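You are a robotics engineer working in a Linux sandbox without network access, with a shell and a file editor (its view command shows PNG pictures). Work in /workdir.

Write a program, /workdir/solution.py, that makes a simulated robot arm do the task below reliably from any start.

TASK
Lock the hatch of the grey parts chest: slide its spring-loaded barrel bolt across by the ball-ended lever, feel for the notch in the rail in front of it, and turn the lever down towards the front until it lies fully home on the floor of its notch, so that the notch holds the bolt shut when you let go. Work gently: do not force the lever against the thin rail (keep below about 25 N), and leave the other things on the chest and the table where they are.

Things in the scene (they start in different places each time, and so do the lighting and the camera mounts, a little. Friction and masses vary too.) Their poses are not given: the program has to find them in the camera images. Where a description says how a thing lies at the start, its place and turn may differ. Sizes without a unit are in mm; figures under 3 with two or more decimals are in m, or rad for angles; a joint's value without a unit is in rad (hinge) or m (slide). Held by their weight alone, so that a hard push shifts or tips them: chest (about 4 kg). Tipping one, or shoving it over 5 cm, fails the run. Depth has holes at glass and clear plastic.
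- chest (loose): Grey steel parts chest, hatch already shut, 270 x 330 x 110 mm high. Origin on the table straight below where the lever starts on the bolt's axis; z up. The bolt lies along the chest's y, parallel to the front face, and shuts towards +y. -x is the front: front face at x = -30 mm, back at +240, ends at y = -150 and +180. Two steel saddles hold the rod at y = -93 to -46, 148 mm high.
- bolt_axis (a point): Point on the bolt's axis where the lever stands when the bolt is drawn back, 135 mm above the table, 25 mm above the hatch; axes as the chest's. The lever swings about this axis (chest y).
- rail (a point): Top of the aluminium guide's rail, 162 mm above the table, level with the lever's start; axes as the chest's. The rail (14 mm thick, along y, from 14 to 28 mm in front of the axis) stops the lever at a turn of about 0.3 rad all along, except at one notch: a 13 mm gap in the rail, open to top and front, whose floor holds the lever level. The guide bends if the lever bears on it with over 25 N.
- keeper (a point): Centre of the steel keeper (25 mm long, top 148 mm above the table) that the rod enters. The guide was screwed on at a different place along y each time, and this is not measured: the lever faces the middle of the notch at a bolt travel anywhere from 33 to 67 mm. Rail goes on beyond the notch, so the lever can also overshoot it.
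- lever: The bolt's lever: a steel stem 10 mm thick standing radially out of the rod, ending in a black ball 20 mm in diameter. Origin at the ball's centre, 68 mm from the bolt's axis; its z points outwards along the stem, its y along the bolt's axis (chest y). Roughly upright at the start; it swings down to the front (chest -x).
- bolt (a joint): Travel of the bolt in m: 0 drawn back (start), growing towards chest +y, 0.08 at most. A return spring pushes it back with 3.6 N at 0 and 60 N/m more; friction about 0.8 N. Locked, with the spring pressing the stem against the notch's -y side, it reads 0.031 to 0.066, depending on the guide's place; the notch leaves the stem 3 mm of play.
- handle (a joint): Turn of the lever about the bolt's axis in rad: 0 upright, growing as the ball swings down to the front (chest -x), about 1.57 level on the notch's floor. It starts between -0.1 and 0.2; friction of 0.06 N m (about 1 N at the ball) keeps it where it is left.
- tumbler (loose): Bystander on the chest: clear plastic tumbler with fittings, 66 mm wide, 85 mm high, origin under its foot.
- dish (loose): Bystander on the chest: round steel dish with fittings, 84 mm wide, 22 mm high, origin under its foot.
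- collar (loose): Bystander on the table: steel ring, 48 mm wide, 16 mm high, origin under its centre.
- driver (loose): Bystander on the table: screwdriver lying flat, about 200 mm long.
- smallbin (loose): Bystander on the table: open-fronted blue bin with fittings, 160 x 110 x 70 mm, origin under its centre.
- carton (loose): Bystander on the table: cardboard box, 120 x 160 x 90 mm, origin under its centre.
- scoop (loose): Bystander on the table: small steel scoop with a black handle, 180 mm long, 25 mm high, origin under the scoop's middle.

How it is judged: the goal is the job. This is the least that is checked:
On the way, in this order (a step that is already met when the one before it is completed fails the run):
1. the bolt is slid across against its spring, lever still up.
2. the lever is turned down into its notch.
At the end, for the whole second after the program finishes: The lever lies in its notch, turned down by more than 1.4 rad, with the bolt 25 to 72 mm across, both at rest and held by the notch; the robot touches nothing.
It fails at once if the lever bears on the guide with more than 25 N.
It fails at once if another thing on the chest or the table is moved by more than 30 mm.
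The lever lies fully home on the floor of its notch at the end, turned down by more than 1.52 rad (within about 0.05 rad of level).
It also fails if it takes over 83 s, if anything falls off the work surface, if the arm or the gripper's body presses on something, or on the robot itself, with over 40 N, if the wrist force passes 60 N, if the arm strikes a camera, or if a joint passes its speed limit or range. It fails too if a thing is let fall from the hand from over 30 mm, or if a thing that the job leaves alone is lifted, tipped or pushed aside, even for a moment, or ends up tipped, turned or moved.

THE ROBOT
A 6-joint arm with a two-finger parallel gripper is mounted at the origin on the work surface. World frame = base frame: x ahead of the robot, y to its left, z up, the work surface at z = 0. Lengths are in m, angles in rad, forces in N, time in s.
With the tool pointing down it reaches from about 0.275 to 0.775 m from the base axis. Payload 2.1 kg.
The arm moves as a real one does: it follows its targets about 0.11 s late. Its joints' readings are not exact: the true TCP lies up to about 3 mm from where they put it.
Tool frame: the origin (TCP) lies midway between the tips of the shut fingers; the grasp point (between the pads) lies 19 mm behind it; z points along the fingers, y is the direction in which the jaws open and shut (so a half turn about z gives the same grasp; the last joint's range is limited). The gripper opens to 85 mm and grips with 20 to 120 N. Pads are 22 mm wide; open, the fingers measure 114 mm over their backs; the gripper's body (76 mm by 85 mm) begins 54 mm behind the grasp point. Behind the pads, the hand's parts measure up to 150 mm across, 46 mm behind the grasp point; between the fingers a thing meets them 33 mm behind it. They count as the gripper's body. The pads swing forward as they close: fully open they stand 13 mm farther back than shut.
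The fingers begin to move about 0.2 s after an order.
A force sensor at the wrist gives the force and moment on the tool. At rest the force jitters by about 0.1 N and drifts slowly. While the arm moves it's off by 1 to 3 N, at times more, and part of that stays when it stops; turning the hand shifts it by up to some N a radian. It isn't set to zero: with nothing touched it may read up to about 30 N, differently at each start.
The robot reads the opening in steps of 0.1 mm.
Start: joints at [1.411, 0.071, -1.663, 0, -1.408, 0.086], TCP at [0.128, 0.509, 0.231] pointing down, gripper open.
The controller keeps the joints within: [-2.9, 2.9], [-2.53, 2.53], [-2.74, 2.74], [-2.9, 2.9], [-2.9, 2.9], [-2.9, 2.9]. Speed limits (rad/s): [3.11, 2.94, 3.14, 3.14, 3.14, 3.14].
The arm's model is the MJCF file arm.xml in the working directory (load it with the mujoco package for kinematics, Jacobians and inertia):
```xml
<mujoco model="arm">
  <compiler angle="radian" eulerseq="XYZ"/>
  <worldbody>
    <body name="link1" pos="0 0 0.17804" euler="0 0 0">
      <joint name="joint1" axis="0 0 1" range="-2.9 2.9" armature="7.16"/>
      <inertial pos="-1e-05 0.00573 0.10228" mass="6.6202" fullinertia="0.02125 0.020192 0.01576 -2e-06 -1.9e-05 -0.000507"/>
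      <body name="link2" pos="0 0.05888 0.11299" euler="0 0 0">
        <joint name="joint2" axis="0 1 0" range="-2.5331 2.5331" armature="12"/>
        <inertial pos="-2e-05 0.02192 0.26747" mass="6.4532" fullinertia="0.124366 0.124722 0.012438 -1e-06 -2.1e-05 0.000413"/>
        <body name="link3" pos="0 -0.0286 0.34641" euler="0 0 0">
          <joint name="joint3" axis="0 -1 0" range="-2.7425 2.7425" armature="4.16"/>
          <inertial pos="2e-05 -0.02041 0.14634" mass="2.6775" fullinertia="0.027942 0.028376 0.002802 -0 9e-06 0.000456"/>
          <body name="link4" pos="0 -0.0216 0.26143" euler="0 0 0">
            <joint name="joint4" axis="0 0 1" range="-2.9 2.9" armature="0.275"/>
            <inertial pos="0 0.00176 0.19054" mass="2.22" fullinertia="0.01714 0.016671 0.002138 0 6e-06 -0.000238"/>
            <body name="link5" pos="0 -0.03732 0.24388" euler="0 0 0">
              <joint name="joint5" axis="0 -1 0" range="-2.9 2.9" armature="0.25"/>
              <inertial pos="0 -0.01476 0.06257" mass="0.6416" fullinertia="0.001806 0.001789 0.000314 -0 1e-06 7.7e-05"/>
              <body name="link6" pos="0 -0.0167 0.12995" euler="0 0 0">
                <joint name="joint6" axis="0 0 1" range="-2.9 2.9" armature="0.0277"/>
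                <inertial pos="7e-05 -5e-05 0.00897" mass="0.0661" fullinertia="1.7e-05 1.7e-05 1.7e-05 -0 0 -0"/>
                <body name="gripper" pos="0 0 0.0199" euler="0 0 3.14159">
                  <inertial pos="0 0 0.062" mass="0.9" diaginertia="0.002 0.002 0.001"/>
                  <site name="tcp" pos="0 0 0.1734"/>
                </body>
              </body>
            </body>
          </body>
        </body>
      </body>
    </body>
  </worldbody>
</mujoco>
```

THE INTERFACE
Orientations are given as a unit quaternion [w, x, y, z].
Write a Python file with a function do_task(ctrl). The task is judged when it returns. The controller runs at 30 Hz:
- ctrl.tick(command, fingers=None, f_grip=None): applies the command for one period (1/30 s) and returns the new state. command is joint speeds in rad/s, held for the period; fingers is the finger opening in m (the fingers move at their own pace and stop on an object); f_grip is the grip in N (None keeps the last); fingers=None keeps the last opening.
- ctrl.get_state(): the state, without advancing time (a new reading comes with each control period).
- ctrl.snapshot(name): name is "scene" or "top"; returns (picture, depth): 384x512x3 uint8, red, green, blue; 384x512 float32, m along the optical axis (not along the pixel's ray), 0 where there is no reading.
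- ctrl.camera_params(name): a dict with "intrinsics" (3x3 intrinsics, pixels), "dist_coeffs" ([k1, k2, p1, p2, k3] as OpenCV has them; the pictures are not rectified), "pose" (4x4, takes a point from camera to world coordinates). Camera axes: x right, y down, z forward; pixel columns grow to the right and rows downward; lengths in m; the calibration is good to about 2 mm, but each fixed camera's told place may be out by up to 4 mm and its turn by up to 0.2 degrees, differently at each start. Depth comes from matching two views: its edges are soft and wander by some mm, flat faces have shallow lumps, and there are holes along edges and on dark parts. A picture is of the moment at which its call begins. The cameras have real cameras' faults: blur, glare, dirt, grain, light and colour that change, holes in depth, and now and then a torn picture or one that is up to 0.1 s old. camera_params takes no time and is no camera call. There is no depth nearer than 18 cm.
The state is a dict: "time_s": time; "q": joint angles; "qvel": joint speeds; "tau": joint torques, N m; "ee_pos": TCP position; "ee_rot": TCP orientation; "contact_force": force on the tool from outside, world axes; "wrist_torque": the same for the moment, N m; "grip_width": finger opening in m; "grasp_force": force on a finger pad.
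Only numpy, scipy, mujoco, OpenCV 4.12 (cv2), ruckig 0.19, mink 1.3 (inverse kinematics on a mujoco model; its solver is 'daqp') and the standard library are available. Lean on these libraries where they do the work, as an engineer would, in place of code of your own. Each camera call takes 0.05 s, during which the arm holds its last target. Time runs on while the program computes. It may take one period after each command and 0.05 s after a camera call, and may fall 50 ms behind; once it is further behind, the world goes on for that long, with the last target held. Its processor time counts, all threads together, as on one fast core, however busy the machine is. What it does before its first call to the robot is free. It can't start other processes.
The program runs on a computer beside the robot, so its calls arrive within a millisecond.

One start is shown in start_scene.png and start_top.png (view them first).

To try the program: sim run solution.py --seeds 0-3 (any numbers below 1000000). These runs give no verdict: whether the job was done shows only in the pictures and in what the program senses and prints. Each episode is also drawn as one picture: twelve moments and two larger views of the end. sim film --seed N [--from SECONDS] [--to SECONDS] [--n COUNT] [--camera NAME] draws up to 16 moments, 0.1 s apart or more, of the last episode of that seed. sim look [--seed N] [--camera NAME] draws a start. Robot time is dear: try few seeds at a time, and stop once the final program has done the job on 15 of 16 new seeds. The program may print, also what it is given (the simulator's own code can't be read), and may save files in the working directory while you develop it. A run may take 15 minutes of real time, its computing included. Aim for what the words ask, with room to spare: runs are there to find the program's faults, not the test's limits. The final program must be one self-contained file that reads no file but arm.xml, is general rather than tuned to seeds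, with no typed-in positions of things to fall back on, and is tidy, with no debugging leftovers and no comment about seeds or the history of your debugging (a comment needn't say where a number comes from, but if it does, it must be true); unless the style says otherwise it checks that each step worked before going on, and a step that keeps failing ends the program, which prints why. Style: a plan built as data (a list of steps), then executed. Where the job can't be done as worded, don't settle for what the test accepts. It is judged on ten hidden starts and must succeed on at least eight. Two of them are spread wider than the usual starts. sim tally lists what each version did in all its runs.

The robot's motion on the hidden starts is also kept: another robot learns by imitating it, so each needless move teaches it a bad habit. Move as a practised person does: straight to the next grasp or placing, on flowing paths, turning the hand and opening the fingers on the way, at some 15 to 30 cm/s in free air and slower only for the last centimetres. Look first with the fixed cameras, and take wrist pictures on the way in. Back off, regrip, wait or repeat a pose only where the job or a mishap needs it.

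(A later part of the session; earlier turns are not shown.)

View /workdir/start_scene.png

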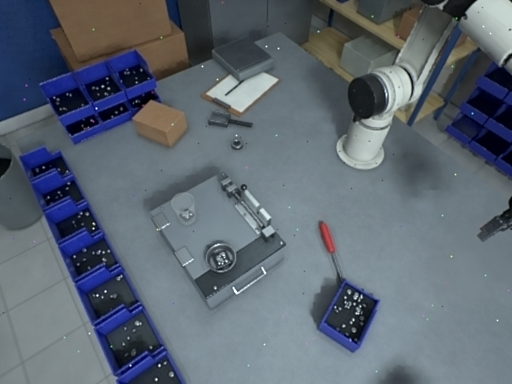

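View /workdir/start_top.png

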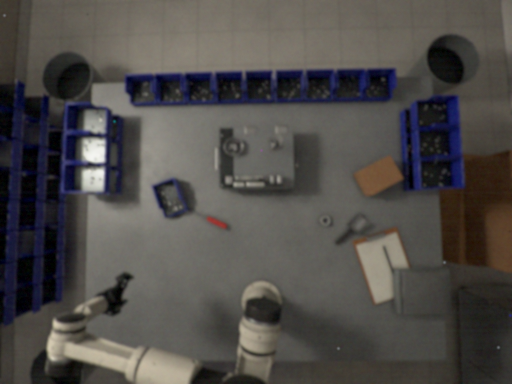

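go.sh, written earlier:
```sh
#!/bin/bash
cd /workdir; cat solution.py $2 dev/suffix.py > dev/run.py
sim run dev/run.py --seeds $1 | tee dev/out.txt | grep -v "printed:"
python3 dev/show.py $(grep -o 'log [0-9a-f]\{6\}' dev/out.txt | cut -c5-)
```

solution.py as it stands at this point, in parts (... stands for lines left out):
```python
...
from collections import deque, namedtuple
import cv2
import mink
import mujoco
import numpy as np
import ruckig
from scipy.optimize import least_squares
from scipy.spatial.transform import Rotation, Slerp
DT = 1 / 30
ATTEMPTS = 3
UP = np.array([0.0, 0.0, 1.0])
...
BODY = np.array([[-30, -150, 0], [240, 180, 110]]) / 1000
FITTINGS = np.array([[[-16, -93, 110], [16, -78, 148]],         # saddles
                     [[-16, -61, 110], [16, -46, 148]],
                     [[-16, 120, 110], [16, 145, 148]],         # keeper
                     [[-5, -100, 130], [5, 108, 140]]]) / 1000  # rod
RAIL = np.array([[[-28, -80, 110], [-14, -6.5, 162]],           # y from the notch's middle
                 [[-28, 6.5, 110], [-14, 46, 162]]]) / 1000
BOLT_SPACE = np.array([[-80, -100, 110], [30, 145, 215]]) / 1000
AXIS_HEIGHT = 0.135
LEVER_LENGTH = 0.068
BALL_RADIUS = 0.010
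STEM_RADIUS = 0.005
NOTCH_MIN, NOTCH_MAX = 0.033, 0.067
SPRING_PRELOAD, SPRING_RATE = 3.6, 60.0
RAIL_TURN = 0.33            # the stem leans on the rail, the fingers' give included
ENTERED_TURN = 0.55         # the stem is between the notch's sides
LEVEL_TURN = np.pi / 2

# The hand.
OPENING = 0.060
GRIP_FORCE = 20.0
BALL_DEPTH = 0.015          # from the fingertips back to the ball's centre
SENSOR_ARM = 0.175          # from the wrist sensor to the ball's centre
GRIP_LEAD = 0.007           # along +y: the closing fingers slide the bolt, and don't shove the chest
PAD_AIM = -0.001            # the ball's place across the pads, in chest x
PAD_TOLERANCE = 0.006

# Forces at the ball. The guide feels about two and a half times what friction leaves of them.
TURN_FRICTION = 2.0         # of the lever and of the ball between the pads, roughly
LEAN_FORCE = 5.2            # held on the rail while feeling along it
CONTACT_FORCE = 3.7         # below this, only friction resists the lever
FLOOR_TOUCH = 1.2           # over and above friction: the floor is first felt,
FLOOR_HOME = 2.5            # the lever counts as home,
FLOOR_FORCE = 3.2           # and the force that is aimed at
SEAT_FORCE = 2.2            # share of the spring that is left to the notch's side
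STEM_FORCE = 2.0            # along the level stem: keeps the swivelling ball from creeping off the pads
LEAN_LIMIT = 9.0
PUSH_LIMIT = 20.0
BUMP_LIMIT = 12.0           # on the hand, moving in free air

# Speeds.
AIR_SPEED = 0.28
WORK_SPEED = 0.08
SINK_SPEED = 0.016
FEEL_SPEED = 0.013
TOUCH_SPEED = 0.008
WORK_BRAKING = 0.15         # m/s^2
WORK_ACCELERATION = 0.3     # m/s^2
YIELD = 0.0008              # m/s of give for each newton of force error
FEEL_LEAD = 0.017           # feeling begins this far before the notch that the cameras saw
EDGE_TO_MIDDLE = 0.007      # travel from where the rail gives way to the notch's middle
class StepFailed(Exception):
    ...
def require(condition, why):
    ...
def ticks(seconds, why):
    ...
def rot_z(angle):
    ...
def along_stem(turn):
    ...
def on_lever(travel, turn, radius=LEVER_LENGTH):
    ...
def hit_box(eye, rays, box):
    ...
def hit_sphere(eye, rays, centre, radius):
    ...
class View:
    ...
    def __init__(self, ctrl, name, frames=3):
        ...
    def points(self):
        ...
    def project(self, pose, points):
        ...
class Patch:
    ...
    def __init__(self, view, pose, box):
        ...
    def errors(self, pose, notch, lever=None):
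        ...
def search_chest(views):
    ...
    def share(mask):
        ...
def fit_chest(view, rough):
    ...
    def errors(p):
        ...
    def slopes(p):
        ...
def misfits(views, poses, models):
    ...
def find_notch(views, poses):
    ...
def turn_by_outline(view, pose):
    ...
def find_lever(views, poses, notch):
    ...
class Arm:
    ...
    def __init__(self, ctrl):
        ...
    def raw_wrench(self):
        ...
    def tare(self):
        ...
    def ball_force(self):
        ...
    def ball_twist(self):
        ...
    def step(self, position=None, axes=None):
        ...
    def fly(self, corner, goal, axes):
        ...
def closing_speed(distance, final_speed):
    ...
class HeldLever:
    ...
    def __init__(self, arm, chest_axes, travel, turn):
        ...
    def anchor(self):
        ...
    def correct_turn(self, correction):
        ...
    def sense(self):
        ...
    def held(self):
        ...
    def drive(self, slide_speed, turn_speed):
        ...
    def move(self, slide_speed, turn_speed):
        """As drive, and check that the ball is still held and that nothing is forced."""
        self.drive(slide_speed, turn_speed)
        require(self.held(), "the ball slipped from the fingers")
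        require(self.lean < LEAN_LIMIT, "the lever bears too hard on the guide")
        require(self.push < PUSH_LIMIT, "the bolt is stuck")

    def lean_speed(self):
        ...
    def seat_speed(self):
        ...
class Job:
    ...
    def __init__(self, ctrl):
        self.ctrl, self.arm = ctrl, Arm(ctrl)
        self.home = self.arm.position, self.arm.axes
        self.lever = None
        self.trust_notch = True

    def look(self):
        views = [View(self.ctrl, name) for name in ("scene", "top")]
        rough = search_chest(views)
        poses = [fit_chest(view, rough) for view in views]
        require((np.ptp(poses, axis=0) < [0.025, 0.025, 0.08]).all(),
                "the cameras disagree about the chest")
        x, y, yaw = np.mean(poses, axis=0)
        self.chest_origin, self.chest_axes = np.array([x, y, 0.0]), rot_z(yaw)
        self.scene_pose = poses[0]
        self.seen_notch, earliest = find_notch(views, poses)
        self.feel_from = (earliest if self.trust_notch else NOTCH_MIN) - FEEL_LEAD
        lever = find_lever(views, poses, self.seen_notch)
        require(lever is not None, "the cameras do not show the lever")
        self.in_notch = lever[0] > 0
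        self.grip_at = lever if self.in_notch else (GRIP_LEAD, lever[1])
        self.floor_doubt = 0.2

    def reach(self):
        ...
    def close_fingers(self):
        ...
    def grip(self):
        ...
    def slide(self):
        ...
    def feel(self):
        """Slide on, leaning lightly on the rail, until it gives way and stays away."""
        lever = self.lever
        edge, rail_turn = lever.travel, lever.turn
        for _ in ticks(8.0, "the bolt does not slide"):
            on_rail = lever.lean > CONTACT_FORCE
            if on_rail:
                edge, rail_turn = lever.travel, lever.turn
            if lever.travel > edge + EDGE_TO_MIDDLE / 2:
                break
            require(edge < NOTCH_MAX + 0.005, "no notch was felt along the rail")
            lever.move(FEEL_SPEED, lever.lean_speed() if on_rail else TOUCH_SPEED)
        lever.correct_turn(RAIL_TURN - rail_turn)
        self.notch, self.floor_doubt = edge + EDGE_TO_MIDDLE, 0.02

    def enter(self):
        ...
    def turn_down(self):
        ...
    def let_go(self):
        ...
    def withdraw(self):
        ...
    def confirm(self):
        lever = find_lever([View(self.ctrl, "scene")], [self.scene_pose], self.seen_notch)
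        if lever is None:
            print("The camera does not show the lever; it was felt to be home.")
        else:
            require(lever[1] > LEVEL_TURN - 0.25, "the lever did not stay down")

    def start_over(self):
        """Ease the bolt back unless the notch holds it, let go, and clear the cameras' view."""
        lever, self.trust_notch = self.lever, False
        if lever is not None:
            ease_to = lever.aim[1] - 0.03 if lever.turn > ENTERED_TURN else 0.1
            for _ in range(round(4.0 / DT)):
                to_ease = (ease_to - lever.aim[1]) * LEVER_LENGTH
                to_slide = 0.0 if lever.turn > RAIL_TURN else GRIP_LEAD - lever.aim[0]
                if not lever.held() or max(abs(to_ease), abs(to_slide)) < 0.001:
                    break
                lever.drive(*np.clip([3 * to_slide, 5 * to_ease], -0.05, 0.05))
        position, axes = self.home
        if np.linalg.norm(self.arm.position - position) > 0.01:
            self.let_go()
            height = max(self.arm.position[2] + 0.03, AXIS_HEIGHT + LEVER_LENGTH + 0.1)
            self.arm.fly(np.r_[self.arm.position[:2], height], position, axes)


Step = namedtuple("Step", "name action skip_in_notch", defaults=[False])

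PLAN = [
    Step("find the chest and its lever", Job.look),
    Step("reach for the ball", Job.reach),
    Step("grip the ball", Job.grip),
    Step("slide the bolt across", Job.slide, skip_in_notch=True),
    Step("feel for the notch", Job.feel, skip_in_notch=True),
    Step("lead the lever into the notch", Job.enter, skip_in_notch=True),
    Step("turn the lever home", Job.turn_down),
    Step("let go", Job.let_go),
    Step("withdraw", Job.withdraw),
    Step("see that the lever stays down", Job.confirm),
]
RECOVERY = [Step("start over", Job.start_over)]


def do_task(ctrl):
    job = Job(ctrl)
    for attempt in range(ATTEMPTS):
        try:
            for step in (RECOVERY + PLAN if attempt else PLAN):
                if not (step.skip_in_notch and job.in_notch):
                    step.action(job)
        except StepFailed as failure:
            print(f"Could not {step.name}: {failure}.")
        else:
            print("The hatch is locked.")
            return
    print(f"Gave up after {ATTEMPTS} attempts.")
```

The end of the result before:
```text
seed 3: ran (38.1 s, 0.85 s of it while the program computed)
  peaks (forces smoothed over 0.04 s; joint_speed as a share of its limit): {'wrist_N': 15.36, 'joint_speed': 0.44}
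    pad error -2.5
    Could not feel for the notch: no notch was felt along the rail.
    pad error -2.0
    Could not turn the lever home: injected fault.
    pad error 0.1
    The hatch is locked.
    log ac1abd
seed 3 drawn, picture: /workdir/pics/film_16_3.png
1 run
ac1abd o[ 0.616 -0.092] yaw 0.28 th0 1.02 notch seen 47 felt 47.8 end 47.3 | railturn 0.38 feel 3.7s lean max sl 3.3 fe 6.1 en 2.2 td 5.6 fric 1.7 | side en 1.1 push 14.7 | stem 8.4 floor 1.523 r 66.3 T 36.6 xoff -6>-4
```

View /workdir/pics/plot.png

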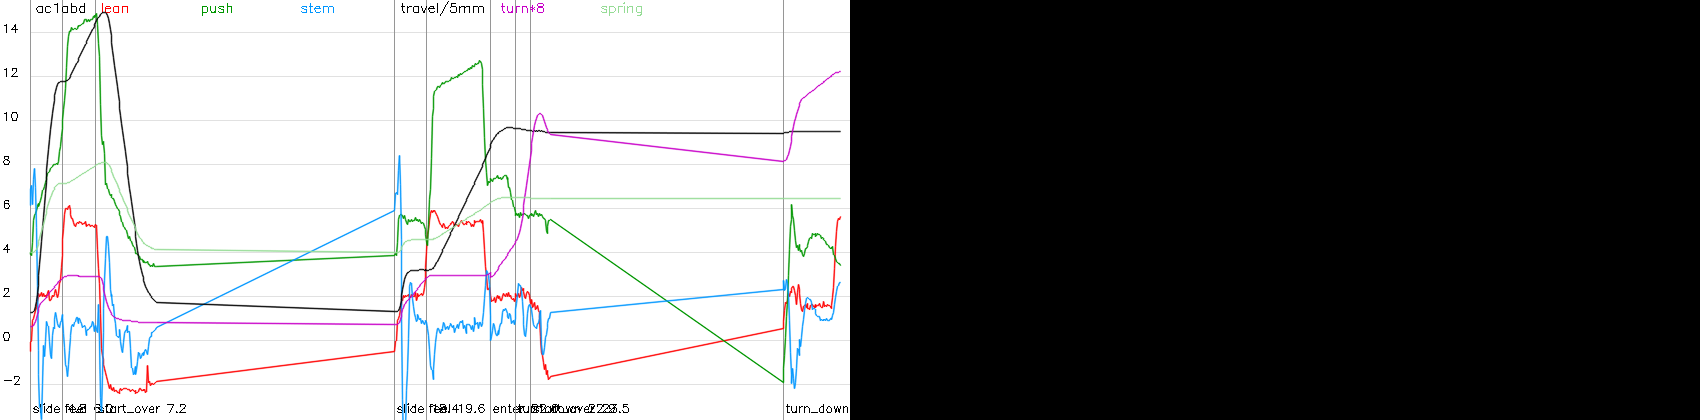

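```bash
cd /workdir; python3 - <<'E'
s=open('solution.py').read()
def rep(a,b):
    global s
    assert s.count(a)==1,a
    s=s.replace(a,b)
def span(a,b,new):
    global s
    i=s.index(a);j=s.index(b,i) if b else len(s);s=s[:i]+new+s[j:]
span("    def start_over(self):","\n\nStep = namedtuple",'''    def ease_off(self):
        """Take the load off the guide, and lead the bolt back unless the notch holds it."""
        lever, self.trust_notch = self.lever, False
        if lever is None:
            return
        lever.speeds[:] = 0.0
        ease_to = lever.turn - 0.03 if lever.turn > ENTERED_TURN else 0.1
        for _ in ticks(5.0, "the bolt does not come back"):
            to_ease = (ease_to - lever.aim[1]) * LEVER_LENGTH
            to_slide = 0.0 if lever.turn > RAIL_TURN else GRIP_LEAD - lever.aim[0]
            if not lever.held() or max(abs(to_ease), abs(to_slide)) < 0.001:
                break
            lever.drive(*np.clip([3 * to_slide, 5 * to_ease], -0.05, 0.05))

    def stand_clear(self):
        position, axes = self.home
        if np.linalg.norm(self.arm.position - position) > 0.01:
            height = max(self.arm.position[2] + 0.03, AXIS_HEIGHT + LEVER_LENGTH + 0.1)
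            self.arm.fly(np.r_[self.arm.position[:2], height], position, axes)
''')
span("RECOVERY = [",None,'''RECOVERY = [
    Step("ease off", Job.ease_off),
    Step("let go", Job.let_go),
    Step("clear the cameras' view", Job.stand_clear),
]


def execute(steps, job):
    """Run the steps in order; stop at the first that fails, and say why."""
    for step in steps:
        if step.skip_in_notch and job.in_notch:
            continue
        try:
            step.action(job)
        except StepFailed as failure:
            print(f"Could not {step.name}: {failure}.")
            return False
    return True


def do_task(ctrl):
    job = Job(ctrl)
    for _ in range(ATTEMPTS):
        if execute(PLAN, job):
            print("The hatch is locked.")
            return
        if not execute(RECOVERY, job):
            break
    print("Giving up: the hatch could not be locked.")
''')
rep('''        self.lever = None
        self.trust_notch = True
''','''        self.trust_notch = True     # whether to begin feeling where the cameras put the notch
        self.in_notch = False
        self.lever = None           # a HeldLever while the ball is in the hand
''')
rep("        self.floor_doubt = 0.2\n","        self.floor_doubt = DOUBT_SEEN\n")
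rep("edge + EDGE_TO_MIDDLE, 0.02","edge + EDGE_TO_MIDDLE, DOUBT_FELT")
rep("LEVEL_TURN = np.pi / 2\n","""LEVEL_TURN = np.pi / 2
DOUBT_SEEN = 0.2            # how much too early the floor may come, with the turn only seen
DOUBT_FELT = 0.02           # the same, once the rail has been felt
""")
span("TURN_FRICTION =","LEAN_LIMIT",'''TURN_FRICTION = 2.0         # of the lever and of the ball between the pads, roughly
CONTACT_FORCE = 3.7         # above this, the stem touches the rail
LEAN_FORCE = 5.2            # held on the rail while feeling along it
FLOOR_TOUCH = 1.2           # above friction: the floor is first felt
FLOOR_HOME = 2.5            # above friction: the lever counts as home
FLOOR_FORCE = 3.2           # above friction: the press that is aimed at
SEAT_FORCE = 2.2            # share of the spring that is left to the notch's side
STEM_FORCE = 2.0            # along the level stem, against the ball's creep across the pads
''')
rep("# along +y: the closing fingers slide the bolt, and don't shove the chest","# along +y, so that closing slides the bolt, not the chest")
open('solution.py','w').write(s)
E
awk 'length>100{print FILENAME": "FNR}' solution.py; wc -l solution.py; cat solution.py
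```

```bash
cd /workdir; dev/go.sh 10-17 | grep -v "drawn"
```

View /workdir/pics/plot.png

```text
619 solution.py
"""Lock the parts chest: slide its barrel bolt across, feel for the notch, turn the lever home.

The fixed cameras give the chest's pose, the lever and a rough place for the notch. The hand
points down throughout and holds the ball with its jaws along the bolt, so one pad pushes
squarely against the spring and the ball swivels between the pads as the lever turns.
The rail, the notch and the notch's floor are found by touch.
"""
from collections import deque, namedtuple

import cv2
import mink
import mujoco
import numpy as np
import ruckig
from scipy.optimize import least_squares
from scipy.spatial.transform import Rotation, Slerp

DT = 1 / 30
ATTEMPTS = 3
UP = np.array([0.0, 0.0, 1.0])

# The chest, in its own frame. A box is a pair of opposite corners.
BODY = np.array([[-30, -150, 0], [240, 180, 110]]) / 1000
FITTINGS = np.array([[[-16, -93, 110], [16, -78, 148]],         # saddles
                     [[-16, -61, 110], [16, -46, 148]],
                     [[-16, 120, 110], [16, 145, 148]],         # keeper
                     [[-5, -100, 130], [5, 108, 140]]]) / 1000  # rod
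RAIL = np.array([[[-28, -80, 110], [-14, -6.5, 162]],           # y from the notch's middle
                 [[-28, 6.5, 110], [-14, 46, 162]]]) / 1000
BOLT_SPACE = np.array([[-80, -100, 110], [30, 145, 215]]) / 1000
AXIS_HEIGHT = 0.135
LEVER_LENGTH = 0.068
BALL_RADIUS = 0.010
STEM_RADIUS = 0.005
NOTCH_MIN, NOTCH_MAX = 0.033, 0.067
SPRING_PRELOAD, SPRING_RATE = 3.6, 60.0
RAIL_TURN = 0.33            # the stem leans on the rail, the fingers' give included
ENTERED_TURN = 0.55         # the stem is between the notch's sides
LEVEL_TURN = np.pi / 2
DOUBT_SEEN = 0.2            # how much too early the floor may come, with the turn only seen
DOUBT_FELT = 0.02           # the same, once the rail has been felt

# The hand.
OPENING = 0.060
GRIP_FORCE = 20.0
BALL_DEPTH = 0.015          # from the fingertips back to the ball's centre
SENSOR_ARM = 0.175          # from the wrist sensor to the ball's centre
GRIP_LEAD = 0.007           # along +y, so that closing slides the bolt, not the chest
PAD_AIM = -0.001            # the ball's place across the pads, in chest x
PAD_TOLERANCE = 0.006

# Forces at the ball. The guide feels about two and a half times what friction leaves of them.
TURN_FRICTION = 2.0         # of the lever and of the ball between the pads, roughly
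CONTACT_FORCE = 3.7         # above this, the stem touches the rail
LEAN_FORCE = 5.2            # held on the rail while feeling along it
FLOOR_TOUCH = 1.2           # above friction: the floor is first felt
FLOOR_HOME = 2.5            # above friction: the lever counts as home
FLOOR_FORCE = 3.2           # above friction: the press that is aimed at
SEAT_FORCE = 2.2            # share of the spring that is left to the notch's side
STEM_FORCE = 2.0            # along the level stem, against the ball's creep across the pads
LEAN_LIMIT = 9.0
PUSH_LIMIT = 20.0
BUMP_LIMIT = 12.0           # on the hand, moving in free air

# Speeds.
AIR_SPEED = 0.28
WORK_SPEED = 0.08
SINK_SPEED = 0.016
FEEL_SPEED = 0.013
TOUCH_SPEED = 0.008
WORK_BRAKING = 0.15         # m/s^2
WORK_ACCELERATION = 0.3     # m/s^2
YIELD = 0.0008              # m/s of give for each newton of force error

FEEL_LEAD = 0.017           # feeling begins this far before the notch that the cameras saw
EDGE_TO_MIDDLE = 0.007      # travel from where the rail gives way to the notch's middle


class StepFailed(Exception):
    """A step's check did not hold; the message says why."""


def require(condition, why):
    if not condition:
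        raise StepFailed(why)


def ticks(seconds, why):
    """Count control periods; a loop that uses them all up fails its step."""
    yield from range(round(seconds / DT))
    raise StepFailed(why)


def rot_z(angle):
    c, s = np.cos(angle), np.sin(angle)
    return np.array([[c, -s, 0.0], [s, c, 0.0], [0.0, 0.0, 1.0]])


def along_stem(turn):
    return np.array([-np.sin(turn), 0.0, np.cos(turn)])


def on_lever(travel, turn, radius=LEVER_LENGTH):
    """A point of the lever, in the chest's frame."""
    return np.array([0.0, travel, AXIS_HEIGHT]) + radius * along_stem(turn)


# ---------------------------------------------------------------- vision

def hit_box(eye, rays, box):
    """Depth at which each ray (a column) meets the box; infinite for a miss."""
    a, b = (box - eye)[:, :, None] / rays
    near, far = np.minimum(a, b).max(0), np.maximum(a, b).min(0)
    return np.where(near < far, near, np.inf)


def hit_sphere(eye, rays, centre, radius):
    offset, square = centre - eye, (rays * rays).sum(0)
    closest = offset @ rays / square
    inside = radius ** 2 - offset @ offset + closest ** 2 * square
    return np.where(inside > 0, closest - np.sqrt(np.abs(inside) / square), np.inf)


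class View:
    """A fixed camera's brightness and depth over a few frames, levelled on the table."""

    def __init__(self, ctrl, name, frames=3):
        self.name = name
        pictures, depths = map(np.array, zip(*(ctrl.snapshot(name) for _ in range(frames))))
        self.grey = np.float32([cv2.cvtColor(p, cv2.COLOR_RGB2GRAY) for p in pictures]).mean(0)
        self.depth = depths.sum(0) / np.maximum((depths > 0).sum(0), 1)
        params = ctrl.camera_params(name)
        self.lens = params["intrinsics"], params["dist_coeffs"]
        self.axes, self.eye = params["pose"][:3, :3], params["pose"][:3, 3]
        pixels = np.indices(self.depth.shape)[::-1].reshape(2, -1).T.astype(float)
        flat = cv2.undistortPoints(pixels[:, None], *self.lens).reshape(*self.depth.shape, 2)
        self.rays = flat @ self.axes[:, :2].T + self.axes[:, 2]
        points = self.points()
        table = (np.abs(points[:, 2]) < 0.03) & (np.hypot(points[:, 0], points[:, 1]) < 0.9)
        require(table.sum() > 1000, f"the {name} camera does not show the table")
        self.depth *= self.eye[2] / (self.eye[2] - np.median(points[table, 2]))

    def points(self):
        """World points of every second row and column."""
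        depth, rays = self.depth[::2, ::2], self.rays[::2, ::2]
        return self.eye + (rays * depth[..., None])[depth > 0]

    def project(self, pose, points):
        """Pixels and depths of points on a chest that stands at pose (x, y, yaw)."""
        seen = (points @ rot_z(pose[2]).T + [pose[0], pose[1], 0.0] - self.eye) @ self.axes
        return cv2.projectPoints(seen, np.zeros(3), np.zeros(3), *self.lens)[0][:, 0], seen[:, 2]


class Patch:
    """The part of a view that shows a box on the chest, for comparing with the chest's model."""

    def __init__(self, view, pose, box):
        pixels, _ = view.project(pose, np.stack(np.meshgrid(*box.T), -1).reshape(-1, 3))
        left, top = np.maximum(pixels.min(0) - 6, 0).astype(int)
        right, bottom = np.maximum(pixels.max(0) + 7, 0).astype(int)
        self.depth = view.depth[top:bottom, left:right]
        self.valid = self.depth > 0
        require(self.valid.sum() > 200, f"the {view.name} camera does not show the chest")
        self.rays = view.rays[top:bottom, left:right].reshape(-1, 3).T.copy()
        self.eye = view.eye

    def errors(self, pose, notch, lever=None):
        """Measured less modelled depth, for a chest pose (x, y, yaw) and a lever (travel, turn)."""
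        axes = rot_z(pose[2])
        eye, rays = (self.eye - [pose[0], pose[1], 0.0]) @ axes, axes.T @ self.rays
        model = np.minimum(-eye[2] / rays[2], hit_box(eye, rays, BODY))
        near_bolt = np.isfinite(hit_box(eye, rays, BOLT_SPACE))
        rays = np.ascontiguousarray(rays[:, near_bolt])
        hits = [hit_box(eye, rays, box) for box in (*FITTINGS, *(RAIL + [0.0, notch, 0.0]))]
        if lever is not None:
            hits.append(hit_sphere(eye, rays, on_lever(*lever), BALL_RADIUS))
            hits += [hit_sphere(eye, rays, on_lever(*lever, radius), STEM_RADIUS)
                     for radius in np.arange(0.012, 0.06, 0.007)]
        model[near_bolt] = np.min([model[near_bolt], *hits], axis=0)
        model = cv2.GaussianBlur(model.reshape(self.depth.shape), (0, 0), 1.0)
        return (self.depth - model)[self.valid]


def search_chest(views):
    """Rough chest pose: match its lid, its outline and its bolt against a height map."""
    cell, corner, shape = 0.015, np.array([-0.3, -0.9]), (100, 120)
    points = np.vstack([view.points() for view in views])
    index = np.floor((points[:, :2] - corner) / cell).astype(int)
    inside = ((index >= 0) & (index < shape)).all(1)
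    index, z = np.ravel_multi_index(index[inside].T, shape), points[inside, 2]

    def share(mask):
        total, count = (np.bincount(index, w, np.prod(shape)) for w in (mask, None))
        return (total / np.maximum(count, 1)).reshape(shape).astype(np.float32)

    lid_or_table = share(np.abs(z - BODY[1, 2]) < 0.012) - share(z < 0.08)
    raised = share((z > 0.13) & (z < 0.215))
    grid = np.stack(np.mgrid[-23:24, -23:24], -1) * cell
    centre, half = BODY.mean(0)[:2], np.ptp(BODY, axis=0)[:2] / 2
    matches = []
    for yaw in np.radians(np.arange(-180, 180, 6)):
        local = grid @ rot_z(yaw)[:2, :2]
        outside = (np.abs(local - centre) - half).max(-1)
        bolt = (np.abs(local - [-0.005, 0.025]) < [0.025, 0.12]).all(-1)
        lid = ((outside < 0) & ~bolt).astype(np.float32) - ((outside > 0) & (outside < 0.04))
        score = (cv2.filter2D(lid_or_table, -1, lid, borderType=cv2.BORDER_CONSTANT)
                 + cv2.filter2D(raised, -1, np.float32(3 * bolt), borderType=cv2.BORDER_CONSTANT))
        best = np.unravel_index(score.argmax(), shape)
        matches.append((score.max(), *(corner + (np.array(best) + 0.5) * cell), yaw))
    return np.array(max(matches)[1:])


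def fit_chest(view, rough):
    """Chest pose as one camera sees it, by fitting the model, notch included, to its depth."""
    patch = Patch(view, rough, BODY + [[-0.015, -0.015, 0.05], [0.015, 0.015, 0.05]])
    steps = np.array([0.002, 0.002, 0.012, 0.003])

    def errors(p):
        return patch.errors(p[:3], p[3])

    def slopes(p):
        return np.stack([errors(p + d) - errors(p - d) for d in np.diag(steps)], 1) / (2 * steps)

    fit = least_squares(errors, [*rough, (NOTCH_MIN + NOTCH_MAX) / 2], slopes, x_scale=10 * steps,
                        loss="soft_l1", f_scale=0.02, max_nfev=7)
    require(np.median(np.abs(fit.fun)) < 0.012, f"the {view.name} camera's depth fits no chest")
    return fit.x[:3]


def misfits(views, poses, models):
    """How badly each (notch, lever) explains the depth around the bolt; a row for each camera."""
    patches = [Patch(view, pose, BOLT_SPACE) for view, pose in zip(views, poses)]
    return np.array([[np.hypot(patch.errors(pose, *model), 0.01).sum() for model in models]
                     for patch, pose in zip(patches, poses)])


def find_notch(views, poses):
    """The likeliest travel of the notch, and the least that any one camera suggests."""
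    notches = np.arange(NOTCH_MIN, NOTCH_MAX + 0.001, 0.002)
    table = misfits(views, poses, [(notch, (0.0, 0.0)) for notch in notches])
    return notches[table.sum(0).argmin()], notches[table.argmin(1)].min()


def turn_by_outline(view, pose):
    """Turn of the drawn-back lever, from the ball's dark round outline in the picture."""
    places = [(travel, turn) for travel in np.arange(-0.004, 0.0041, 0.001)
              for turn in np.arange(-0.16, RAIL_TURN + 0.03, 0.01)]
    centres, depths = view.project(pose, np.array([on_lever(*place) for place in places]))
    radius = view.lens[0][0, 0] * BALL_RADIUS / depths.mean()
    angles = np.linspace(0, 2 * np.pi, 24, endpoint=False)
    ring = np.c_[np.cos(angles), np.sin(angles)]
    inner, outer = (cv2.remap(np.log(view.grey + 20), np.float32(centres[:, None] + r * ring),
                              None, cv2.INTER_LINEAR) for r in (radius - 1, radius + 1))
    return places[np.tanh(2 * (outer - inner)).mean(1).argmax()][1]


def find_lever(views, poses, notch):
    """The lever's (travel, turn), drawn back or in the notch; None if it can't be seen.

    The first view should be the sharpest: its picture refines the turn.
    """
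    drawn_back = [(0.0, turn) for turn in np.arange(-0.14, RAIL_TURN, 0.02)]
    in_notch = [(notch, turn) for turn in np.linspace(ENTERED_TURN, LEVEL_TURN, 14)]
    places = [*drawn_back, *in_notch, None]
    table = misfits(views, poses, [(notch, place) for place in places])
    best = table.sum(0).argmin()
    if best >= len(drawn_back):
        return places[best]
    turns = [places[i][1] for i in table[:, :len(drawn_back)].argmin(1)]
    return 0.0, np.median([*turns, turn_by_outline(views[0], poses[0])])


# ---------------------------------------------------------------- motion

class Arm:
    """Turns tool poses into joint speeds, and reads the wrist sensor."""

    def __init__(self, ctrl):
        self.ctrl = ctrl
        self.target = mink.Configuration(mujoco.MjModel.from_xml_path("arm.xml"))
        self.tool = mink.FrameTask("tcp", "site", position_cost=1.0, orientation_cost=0.3)
        self.limits = [mink.ConfigurationLimit(self.target.model),
                       mink.VelocityLimit(self.target.model,
                                          {f"joint{i}": 2.0 for i in range(1, 7)})]
        self.state = ctrl.get_state()
        self.target.update(self.state["q"])
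        pose = self.target.get_transform_frame_to_world("tcp", "site")
        self.position, self.axes = pose.translation(), pose.rotation().as_matrix()
        self.fingers = None
        self.wrenches = deque([self.raw_wrench()], maxlen=4)
        self.tare()

    def raw_wrench(self):
        return np.concatenate([self.state["contact_force"], self.state["wrist_torque"]])

    def tare(self):
        self.zero = np.mean(self.wrenches, axis=0)

    def ball_force(self):
        """Force of the ball on the hand. Sideways, the moments give it with far less noise."""
        wrench = self.raw_wrench() - self.zero
        return np.array([-wrench[4] / SENSOR_ARM, wrench[3] / SENSOR_ARM, wrench[2]])

    def ball_twist(self):
        """Moment of the ball on the hand about the vertical."""
        return self.raw_wrench()[5] - self.zero[5]

    def step(self, position=None, axes=None):
        """One control period towards the given pose; what is not given is kept."""
        self.position = self.position if position is None else position
        self.axes = self.axes if axes is None else axes
        self.tool.set_target(mink.SE3.from_rotation_and_translation(
            mink.SO3.from_matrix(self.axes), self.position))
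        speeds = mink.solve_ik(self.target, [self.tool], DT, "daqp", 1e-6, limits=self.limits)
        self.target.integrate_inplace(speeds, DT)
        self.state = self.ctrl.tick(speeds, self.fingers, GRIP_FORCE)
        self.wrenches.append(self.raw_wrench())

    def fly(self, corner, goal, axes):
        """Move through free air to the goal in one sweep, rounding the corner on the way."""
        before, after = (corner + (end - corner) * min(0.7, 0.1 / np.linalg.norm(end - corner))
                         for end in (self.position, goal))
        u = np.linspace(0, 1, 60)[:, None]
        bend = (1 - u) ** 2 * before + 2 * u * (1 - u) * corner + u ** 2 * after
        path = np.vstack([self.position, bend, goal])
        distance = np.r_[0, np.cumsum(np.linalg.norm(np.diff(path, axis=0), axis=1))]
        turning = Slerp([0, 1], Rotation.from_matrix([self.axes, axes]))

        move, timing = ruckig.InputParameter(1), ruckig.Trajectory(1)
        move.current_position, move.target_position = [0.0], [distance[-1]]
        move.max_velocity, move.max_jerk = [AIR_SPEED], [3.0]
        move.max_acceleration, move.min_acceleration = [0.7], [-0.35]
        ruckig.Ruckig(1).calculate(move, timing)

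        forces = deque([self.state["contact_force"]], maxlen=15)
        for time in np.arange(DT, timing.duration + DT, DT):
            done = timing.at_time(min(time, timing.duration))[0][0]
            self.step(np.array([np.interp(done, distance, column) for column in path.T]),
                      turning(np.clip(done / distance[-2], 0, 1)).as_matrix())
            forces.append(self.state["contact_force"])
            require(np.linalg.norm(forces[-1] - forces[0]) < BUMP_LIMIT, "the hand met something")


def closing_speed(distance, final_speed):
    """Speed from which the hand can still brake to the final speed within the distance."""
    return min(WORK_SPEED, np.sqrt(final_speed ** 2 + 2 * WORK_BRAKING * max(distance, 0.0)))


class HeldLever:
    """Moves the hand in the lever's own coordinates, giving way along the stem.

    `aim` is the commanded (travel, turn, radius); `travel` and `turn` are where the hand is.
    `push` is the hand's force along the bolt, `lean` its force towards turning the lever down.
    """

    def __init__(self, arm, chest_axes, travel, turn):
        self.arm, self.axes = arm, chest_axes
        self.aim = np.array([travel, turn, LEVER_LENGTH])
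        self.speeds = np.zeros(2)
        self.anchor()

    def anchor(self):
        self.origin = self.arm.position - self.axes @ on_lever(*self.aim)
        self.sense()

    def correct_turn(self, correction):
        """Shift the arc's centre so that the turn reads that much more."""
        self.aim[1] += correction
        self.anchor()

    def sense(self):
        x, self.travel, z = (self.arm.state["ee_pos"] - self.origin) @ self.axes
        self.turn = np.arctan2(-x, z - AXIS_HEIGHT)
        force = self.arm.ball_force() @ self.axes
        self.push = -force[1]
        self.lean = -force @ along_stem(self.turn + np.pi / 2)
        self.stem_force = force @ along_stem(self.turn)
        self.spring = SPRING_PRELOAD + SPRING_RATE * self.travel

    def held(self):
        return abs(self.arm.state["grip_width"] - 2 * BALL_RADIUS) < 0.005

    def drive(self, slide_speed, turn_speed):
        """One control period at the given speeds of the ball, along the bolt and around it."""
        change = WORK_ACCELERATION * DT
        self.speeds += np.clip([slide_speed, turn_speed] - self.speeds, -change, change)
        give = np.clip(YIELD * (self.stem_force - STEM_FORCE * np.sin(self.turn)), -0.01, 0.01)
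        self.aim += np.array([self.speeds[0], self.speeds[1] / LEVER_LENGTH, give]) * DT
        self.arm.step(self.origin + self.axes @ on_lever(*self.aim))
        self.sense()

    def move(self, slide_speed, turn_speed):
        """As drive, and check that the ball is still held and that nothing is forced."""
        self.drive(slide_speed, turn_speed)
        require(self.held(), "the ball slipped from the fingers")
        require(self.lean < LEAN_LIMIT, "the lever bears too hard on the guide")
        require(self.push < PUSH_LIMIT, "the bolt is stuck")

    def lean_speed(self):
        """Turning speed that holds the lean force."""
        return YIELD * (LEAN_FORCE - self.lean)

    def seat_speed(self):
        """Sliding speed that lets the spring rest the stem on the notch's -y side."""
        return np.clip(YIELD * (self.spring - SEAT_FORCE - self.push), -0.006, 0.006)


# ---------------------------------------------------------------- the job

class Job:
    """The steps of the plan, and what they learn on the way."""

    def __init__(self, ctrl):
        self.ctrl, self.arm = ctrl, Arm(ctrl)
        self.home = self.arm.position, self.arm.axes
        self.trust_notch = True     # whether to begin feeling where the cameras put the notch
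        self.in_notch = False
        self.lever = None           # a HeldLever while the ball is in the hand

    def look(self):
        views = [View(self.ctrl, name) for name in ("scene", "top")]
        rough = search_chest(views)
        poses = [fit_chest(view, rough) for view in views]
        require((np.ptp(poses, axis=0) < [0.025, 0.025, 0.08]).all(),
                "the cameras disagree about the chest")
        x, y, yaw = np.mean(poses, axis=0)
        self.chest_origin, self.chest_axes = np.array([x, y, 0.0]), rot_z(yaw)
        self.scene_pose = poses[0]
        self.seen_notch, earliest = find_notch(views, poses)
        self.feel_from = (earliest if self.trust_notch else NOTCH_MIN) - FEEL_LEAD
        lever = find_lever(views, poses, self.seen_notch)
        require(lever is not None, "the cameras do not show the lever")
        self.in_notch = lever[0] > 0
        self.grip_at = lever if self.in_notch else (GRIP_LEAD, lever[1])
        self.floor_doubt = DOUBT_SEEN

    def reach(self):
        grasp = on_lever(*self.grip_at) - [PAD_AIM, 0.0, BALL_DEPTH]
        goal = self.chest_origin + self.chest_axes @ grasp
        # Of the two equal grasps, take the one that the arm's swing brings the hand nearest to.
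        swing = np.arctan2(*goal[1::-1]) - np.arctan2(*self.arm.position[1::-1])
        side = np.copysign(1.0, rot_z(swing) @ self.arm.axes[:, 0] @ self.chest_axes[:, 0])
        self.arm.fingers = OPENING
        above = np.r_[goal[:2], AXIS_HEIGHT + LEVER_LENGTH + 0.05]
        self.arm.fly(above, goal, self.chest_axes @ np.diag([side, -side, -1.0]))

    def close_fingers(self):
        """Close on the ball. Returns its error across the pads, told by the first pad's touch."""
        arm, touches = self.arm, []
        arm.fingers = 0.0
        for _ in range(6):      # the arm settles before the fingers begin to move
            arm.step()
        arm.tare()
        require(np.linalg.norm(arm.state["ee_pos"] - arm.position) < 0.005,
                "the hand did not reach the ball")
        for _ in ticks(1.5, "the fingers did not close on the ball"):
            touches.append((arm.ball_force() @ self.chest_axes[:, 1], arm.ball_twist()))
            arm.step()
            if arm.state["grasp_force"] > 0.7 * GRIP_FORCE:
                break
        force, twist = np.transpose(touches)
        # Least squares, damped so that a faint touch counts for little.
        return force @ (twist - PAD_AIM * force) / (force @ force + 3.0 ** 2)

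    def grip(self):
        """Take the ball; if it sits near a pad's edge, shift the hand and take it again."""
        arm = self.arm
        for _ in range(ATTEMPTS):
            error = self.close_fingers()
            if abs(error) < PAD_TOLERANCE:
                self.lever = HeldLever(arm, self.chest_axes, *self.grip_at)
                require(self.lever.held(), "the fingers missed the ball")
                return
            self.let_go()
            shift = error * self.chest_axes[:, 0]
            arm.fly(arm.position + shift / 2, arm.position + shift, arm.axes)
        raise StepFailed("the ball keeps sitting at the edge of the pads")

    def slide(self):
        """Slide to just short of the notch, tipping the lever onto the rail on the way."""
        lever, on_rail = self.lever, False
        for _ in ticks(6.0, "the lever did not come to the rail"):
            to_go = self.feel_from - lever.aim[0]
            to_rail = (RAIL_TURN - 0.12 - lever.aim[1]) * LEVER_LENGTH
            on_rail = on_rail or lever.lean > CONTACT_FORCE
            self.in_notch = lever.turn > ENTERED_TURN
            if self.in_notch or (on_rail and to_go <= 0):
                break
            lever.move(closing_speed(to_go, FEEL_SPEED) if to_go > 0 else 0.0,
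                       lever.lean_speed() if on_rail else closing_speed(to_rail, FEEL_SPEED))

    def feel(self):
        """Slide on, leaning lightly on the rail, until it gives way and stays away."""
        lever = self.lever
        edge, rail_turn = lever.travel, lever.turn
        for _ in ticks(8.0, "the bolt does not slide"):
            on_rail = lever.lean > CONTACT_FORCE
            if on_rail:
                edge, rail_turn = lever.travel, lever.turn
            if lever.travel > edge + EDGE_TO_MIDDLE / 2:
                break
            require(edge < NOTCH_MAX + 0.005, "no notch was felt along the rail")
            lever.move(FEEL_SPEED, lever.lean_speed() if on_rail else TOUCH_SPEED)
        lever.correct_turn(RAIL_TURN - rail_turn)
        self.notch, self.floor_doubt = edge + EDGE_TO_MIDDLE, DOUBT_FELT

    def enter(self):
        """Bring the stem to the notch's middle while letting it sink in."""
        lever = self.lever
        for _ in ticks(5.0, "the lever did not go into the notch"):
            to_go = self.notch - lever.travel
            slide = min(FEEL_SPEED, 3.0 * to_go, 2 * YIELD * (lever.spring + 8.0 - lever.push))
            lever.move(slide, SINK_SPEED if lever.lean < CONTACT_FORCE else lever.lean_speed())
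            if lever.turn > ENTERED_TURN:
                break
        self.in_notch = True

    def turn_down(self):
        """Swing the lever down, slowing for the floor, and press it gently home."""
        lever, home = self.lever, 0
        free_leans = deque([TURN_FRICTION] * 10, maxlen=20)
        for _ in ticks(8.0, "the lever did not settle on the floor"):
            to_floor = (LEVEL_TURN - self.floor_doubt - lever.aim[1]) * LEVER_LENGTH
            load = lever.lean - np.median(free_leans)
            if to_floor < 0 and load > FLOOR_TOUCH:
                speed = YIELD * (FLOOR_FORCE - load)
            else:
                speed = closing_speed(to_floor, TOUCH_SPEED)
                free_leans.append(lever.lean)
            home = home + 1 if to_floor < 0 and load > FLOOR_HOME else 0
            if home > 6:
                break
            lever.move(lever.seat_speed(), speed)
            require(lever.turn < LEVEL_TURN + 0.3, "the lever found no floor")
        require(lever.turn > LEVEL_TURN - self.floor_doubt, "the lever stopped short of level")

    def let_go(self):
        self.lever, self.arm.fingers = None, OPENING
        for _ in ticks(1.5, "the fingers did not open"):
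            self.arm.step()
            if self.arm.state["grip_width"] > 2 * BALL_RADIUS + 0.012:
                break

    def withdraw(self):
        """Up off the ball and towards the front, out of the scene camera's way."""
        corner = self.arm.position + 0.07 * UP
        self.arm.fly(corner, corner + self.chest_axes @ [-0.04, 0.0, 0.02], self.arm.axes)

    def confirm(self):
        lever = find_lever([View(self.ctrl, "scene")], [self.scene_pose], self.seen_notch)
        if lever is None:
            print("The camera does not show the lever; it was felt to be home.")
        else:
            require(lever[1] > LEVEL_TURN - 0.25, "the lever did not stay down")

    def ease_off(self):
        """Take the load off the guide, and lead the bolt back unless the notch holds it."""
        lever, self.trust_notch = self.lever, False
        if lever is None:
            return
        lever.speeds[:] = 0.0
        ease_to = lever.turn - 0.03 if lever.turn > ENTERED_TURN else 0.1
        for _ in ticks(5.0, "the bolt does not come back"):
            to_ease = (ease_to - lever.aim[1]) * LEVER_LENGTH
            to_slide = 0.0 if lever.turn > RAIL_TURN else GRIP_LEAD - lever.aim[0]
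            if not lever.held() or max(abs(to_ease), abs(to_slide)) < 0.001:
                break
            lever.drive(*np.clip([3 * to_slide, 5 * to_ease], -0.05, 0.05))

    def stand_clear(self):
        position, axes = self.home
        if np.linalg.norm(self.arm.position - position) > 0.01:
            height = max(self.arm.position[2] + 0.03, AXIS_HEIGHT + LEVER_LENGTH + 0.1)
            self.arm.fly(np.r_[self.arm.position[:2], height], position, axes)


Step = namedtuple("Step", "name action skip_in_notch", defaults=[False])

PLAN = [
    Step("find the chest and its lever", Job.look),
    Step("reach for the ball", Job.reach),
    Step("grip the ball", Job.grip),
    Step("slide the bolt across", Job.slide, skip_in_notch=True),
    Step("feel for the notch", Job.feel, skip_in_notch=True),
    Step("lead the lever into the notch", Job.enter, skip_in_notch=True),
    Step("turn the lever home", Job.turn_down),
    Step("let go", Job.let_go),
    Step("withdraw", Job.withdraw),
    Step("see that the lever stays down", Job.confirm),
]
RECOVERY = [
    Step("ease off", Job.ease_off),
    Step("let go", Job.let_go),
    Step("clear the cameras' view", Job.stand_clear),
]


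def execute(steps, job):
    """Run the steps in order; stop at the first that fails, and say why."""
    for step in steps:
        if step.skip_in_notch and job.in_notch:
            continue
        try:
            step.action(job)
        except StepFailed as failure:
            print(f"Could not {step.name}: {failure}.")
            return False
    return True


def do_task(ctrl):
    job = Job(ctrl)
    for _ in range(ATTEMPTS):
        if execute(PLAN, job):
            print("The hatch is locked.")
            return
        if not execute(RECOVERY, job):
            break
    print("Giving up: the hatch could not be locked.")
```

```text
seed 10: ran (13.32 s, 0.23 s of it while the program computed)
  peaks (forces smoothed over 0.04 s; joint_speed as a share of its limit): {'wrist_N': 13.39, 'joint_speed': 0.24}
    pad error 1.3
    The hatch is locked.
    log 471ba4
seed 11: ran (13.44 s, 0.29 s of it while the program computed)
  peaks (forces smoothed over 0.04 s; joint_speed as a share of its limit): {'wrist_N': 14.23, 'joint_speed': 0.22}
    pad error 2.2
    The hatch is locked.
    log 25a4b6
seed 12: ran (13.03 s, 0.32 s of it while the program computed)
  peaks (forces smoothed over 0.04 s; joint_speed as a share of its limit): {'wrist_N': 13.64, 'joint_speed': 0.23}
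    pad error -1.3
    The hatch is locked.
    log 4a3d55
seed 13: ran (13.55 s, 0.33 s of it while the program computed)
  peaks (forces smoothed over 0.04 s; joint_speed as a share of its limit): {'wrist_N': 13.91, 'joint_speed': 0.2}
    pad error 0.7
    The hatch is locked.
    log 0759fe
seed 14: ran (12.94 s, 0.23 s of it while the program computed)
  peaks (forces smoothed over 0.04 s; joint_speed as a share of its limit): {'wrist_N': 13.81, 'joint_speed': 0.24}
    pad error 1.2
    The hatch is locked.
    log 60cbe1
seed 15: ran (12.67 s, 0.32 s of it while the program computed)
  peaks (forces smoothed over 0.04 s; joint_speed as a share of its limit): {'wrist_N': 13.09, 'joint_speed': 0.21}
    pad error 2.2
    The hatch is locked.
    log f62a54
seed 16: ran (12.91 s, 0.49 s of it while the program computed)
  peaks (forces smoothed over 0.04 s; joint_speed as a share of its limit): {'wrist_N': 12.4, 'joint_speed': 0.25}
    pad error -0.8
    The hatch is locked.
    log 73420d
seed 17: ran (13.03 s, 0.28 s of it while the program computed)
  peaks (forces smoothed over 0.04 s; joint_speed as a share of its limit): {'wrist_N': 13.25, 'joint_speed': 0.24}
    pad error 1.7
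    The hatch is locked.
    log dedfa2
8 run
471ba4 o[ 0.525 -0.114] yaw-0.33 th0 0.14 notch seen 51 felt 50.6 end 49.5 | railturn 0.39 feel 1.4s lean max sl 3.5 fe 6.1 en 2.3 td 5.5 fric 1.8 | side en 1.2 push 12.6 | stem 7.7 floor 1.665 r 69.2 T 11.9 xoff -6>1
25a4b6 o[0.521 0.013] yaw-0.01 th0 -0.02 notch seen 55 felt 56.3 end 55.5 | railturn 0.38 feel 1.4s lean max sl 2.9 fe 6.0 en 2.4 td 6.4 fric 2.3 | side en 1.0 push 13.5 | stem 8.0 floor 1.689 r 69.4 T 11.9 xoff -0>5
4a3d55 o[ 0.502 -0.04 ] yaw-0.12 th0 -0.02 notch seen 39 felt 34.7 end 33.8 | railturn 0.39 feel 1.1s lean max sl 3.4 fe 6.7 en 2.2 td 6.0 fric 1.9 | side en 1.0 push 12.1 | stem 7.2 floor 1.647 r 69.2 T 11.5 xoff -2>5
0759fe o[ 0.639 -0.   ] yaw 0.01 th0 0.05 notch seen 35 felt 34.8 end 34.0 | railturn 0.40 feel 1.2s lean max sl 3.5 fe 6.3 en 2.4 td 6.4 fric 2.1 | side en 1.3 push 13.1 | stem 7.9 floor 1.670 r 69.7 T 12.1 xoff -5>3
60cbe1 o[ 0.512 -0.112] yaw-0.13 th0 0.12 notch seen 55 felt 50.3 end 49.7 | railturn 0.36 feel 1.1s lean max sl 3.2 fe 5.7 en 2.3 td 5.6 fric 2.2 | side en 1.3 push 13.4 | stem 8.0 floor 1.672 r 69.0 T 11.5 xoff -4>3
f62a54 o[ 0.573 -0.029] yaw-0.02 th0 0.18 notch seen 55 felt 48.9 end 48.2 | railturn 0.36 feel 1.0s lean max sl 3.3 fe 5.4 en 2.3 td 5.5 fric 2.1 | side en 1.2 push 12.2 | stem 7.9 floor 1.672 r 68.9 T 11.2 xoff -1>5
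73420d o[ 0.497 -0.117] yaw 0.19 th0 0.09 notch seen 39 felt 35.5 end 34.5 | railturn 0.36 feel 1.0s lean max sl 3.0 fe 5.3 en 2.3 td 5.9 fric 2.0 | side en 1.2 push 11.8 | stem 8.7 floor 1.646 r 68.8 T 11.4 xoff -6>-2
dedfa2 o[ 0.545 -0.164] yaw-0.58 th0 0.20 notch seen 35 felt 32.9 end 32.8 | railturn 0.36 feel 1.1s lean max sl 3.2 fe 6.3 en 2.3 td 5.7 fric 1.8 | side en 1.1 push 12.6 | stem 7.5 floor 1.663 r 69.0 T 11.5 xoff -3>4
```

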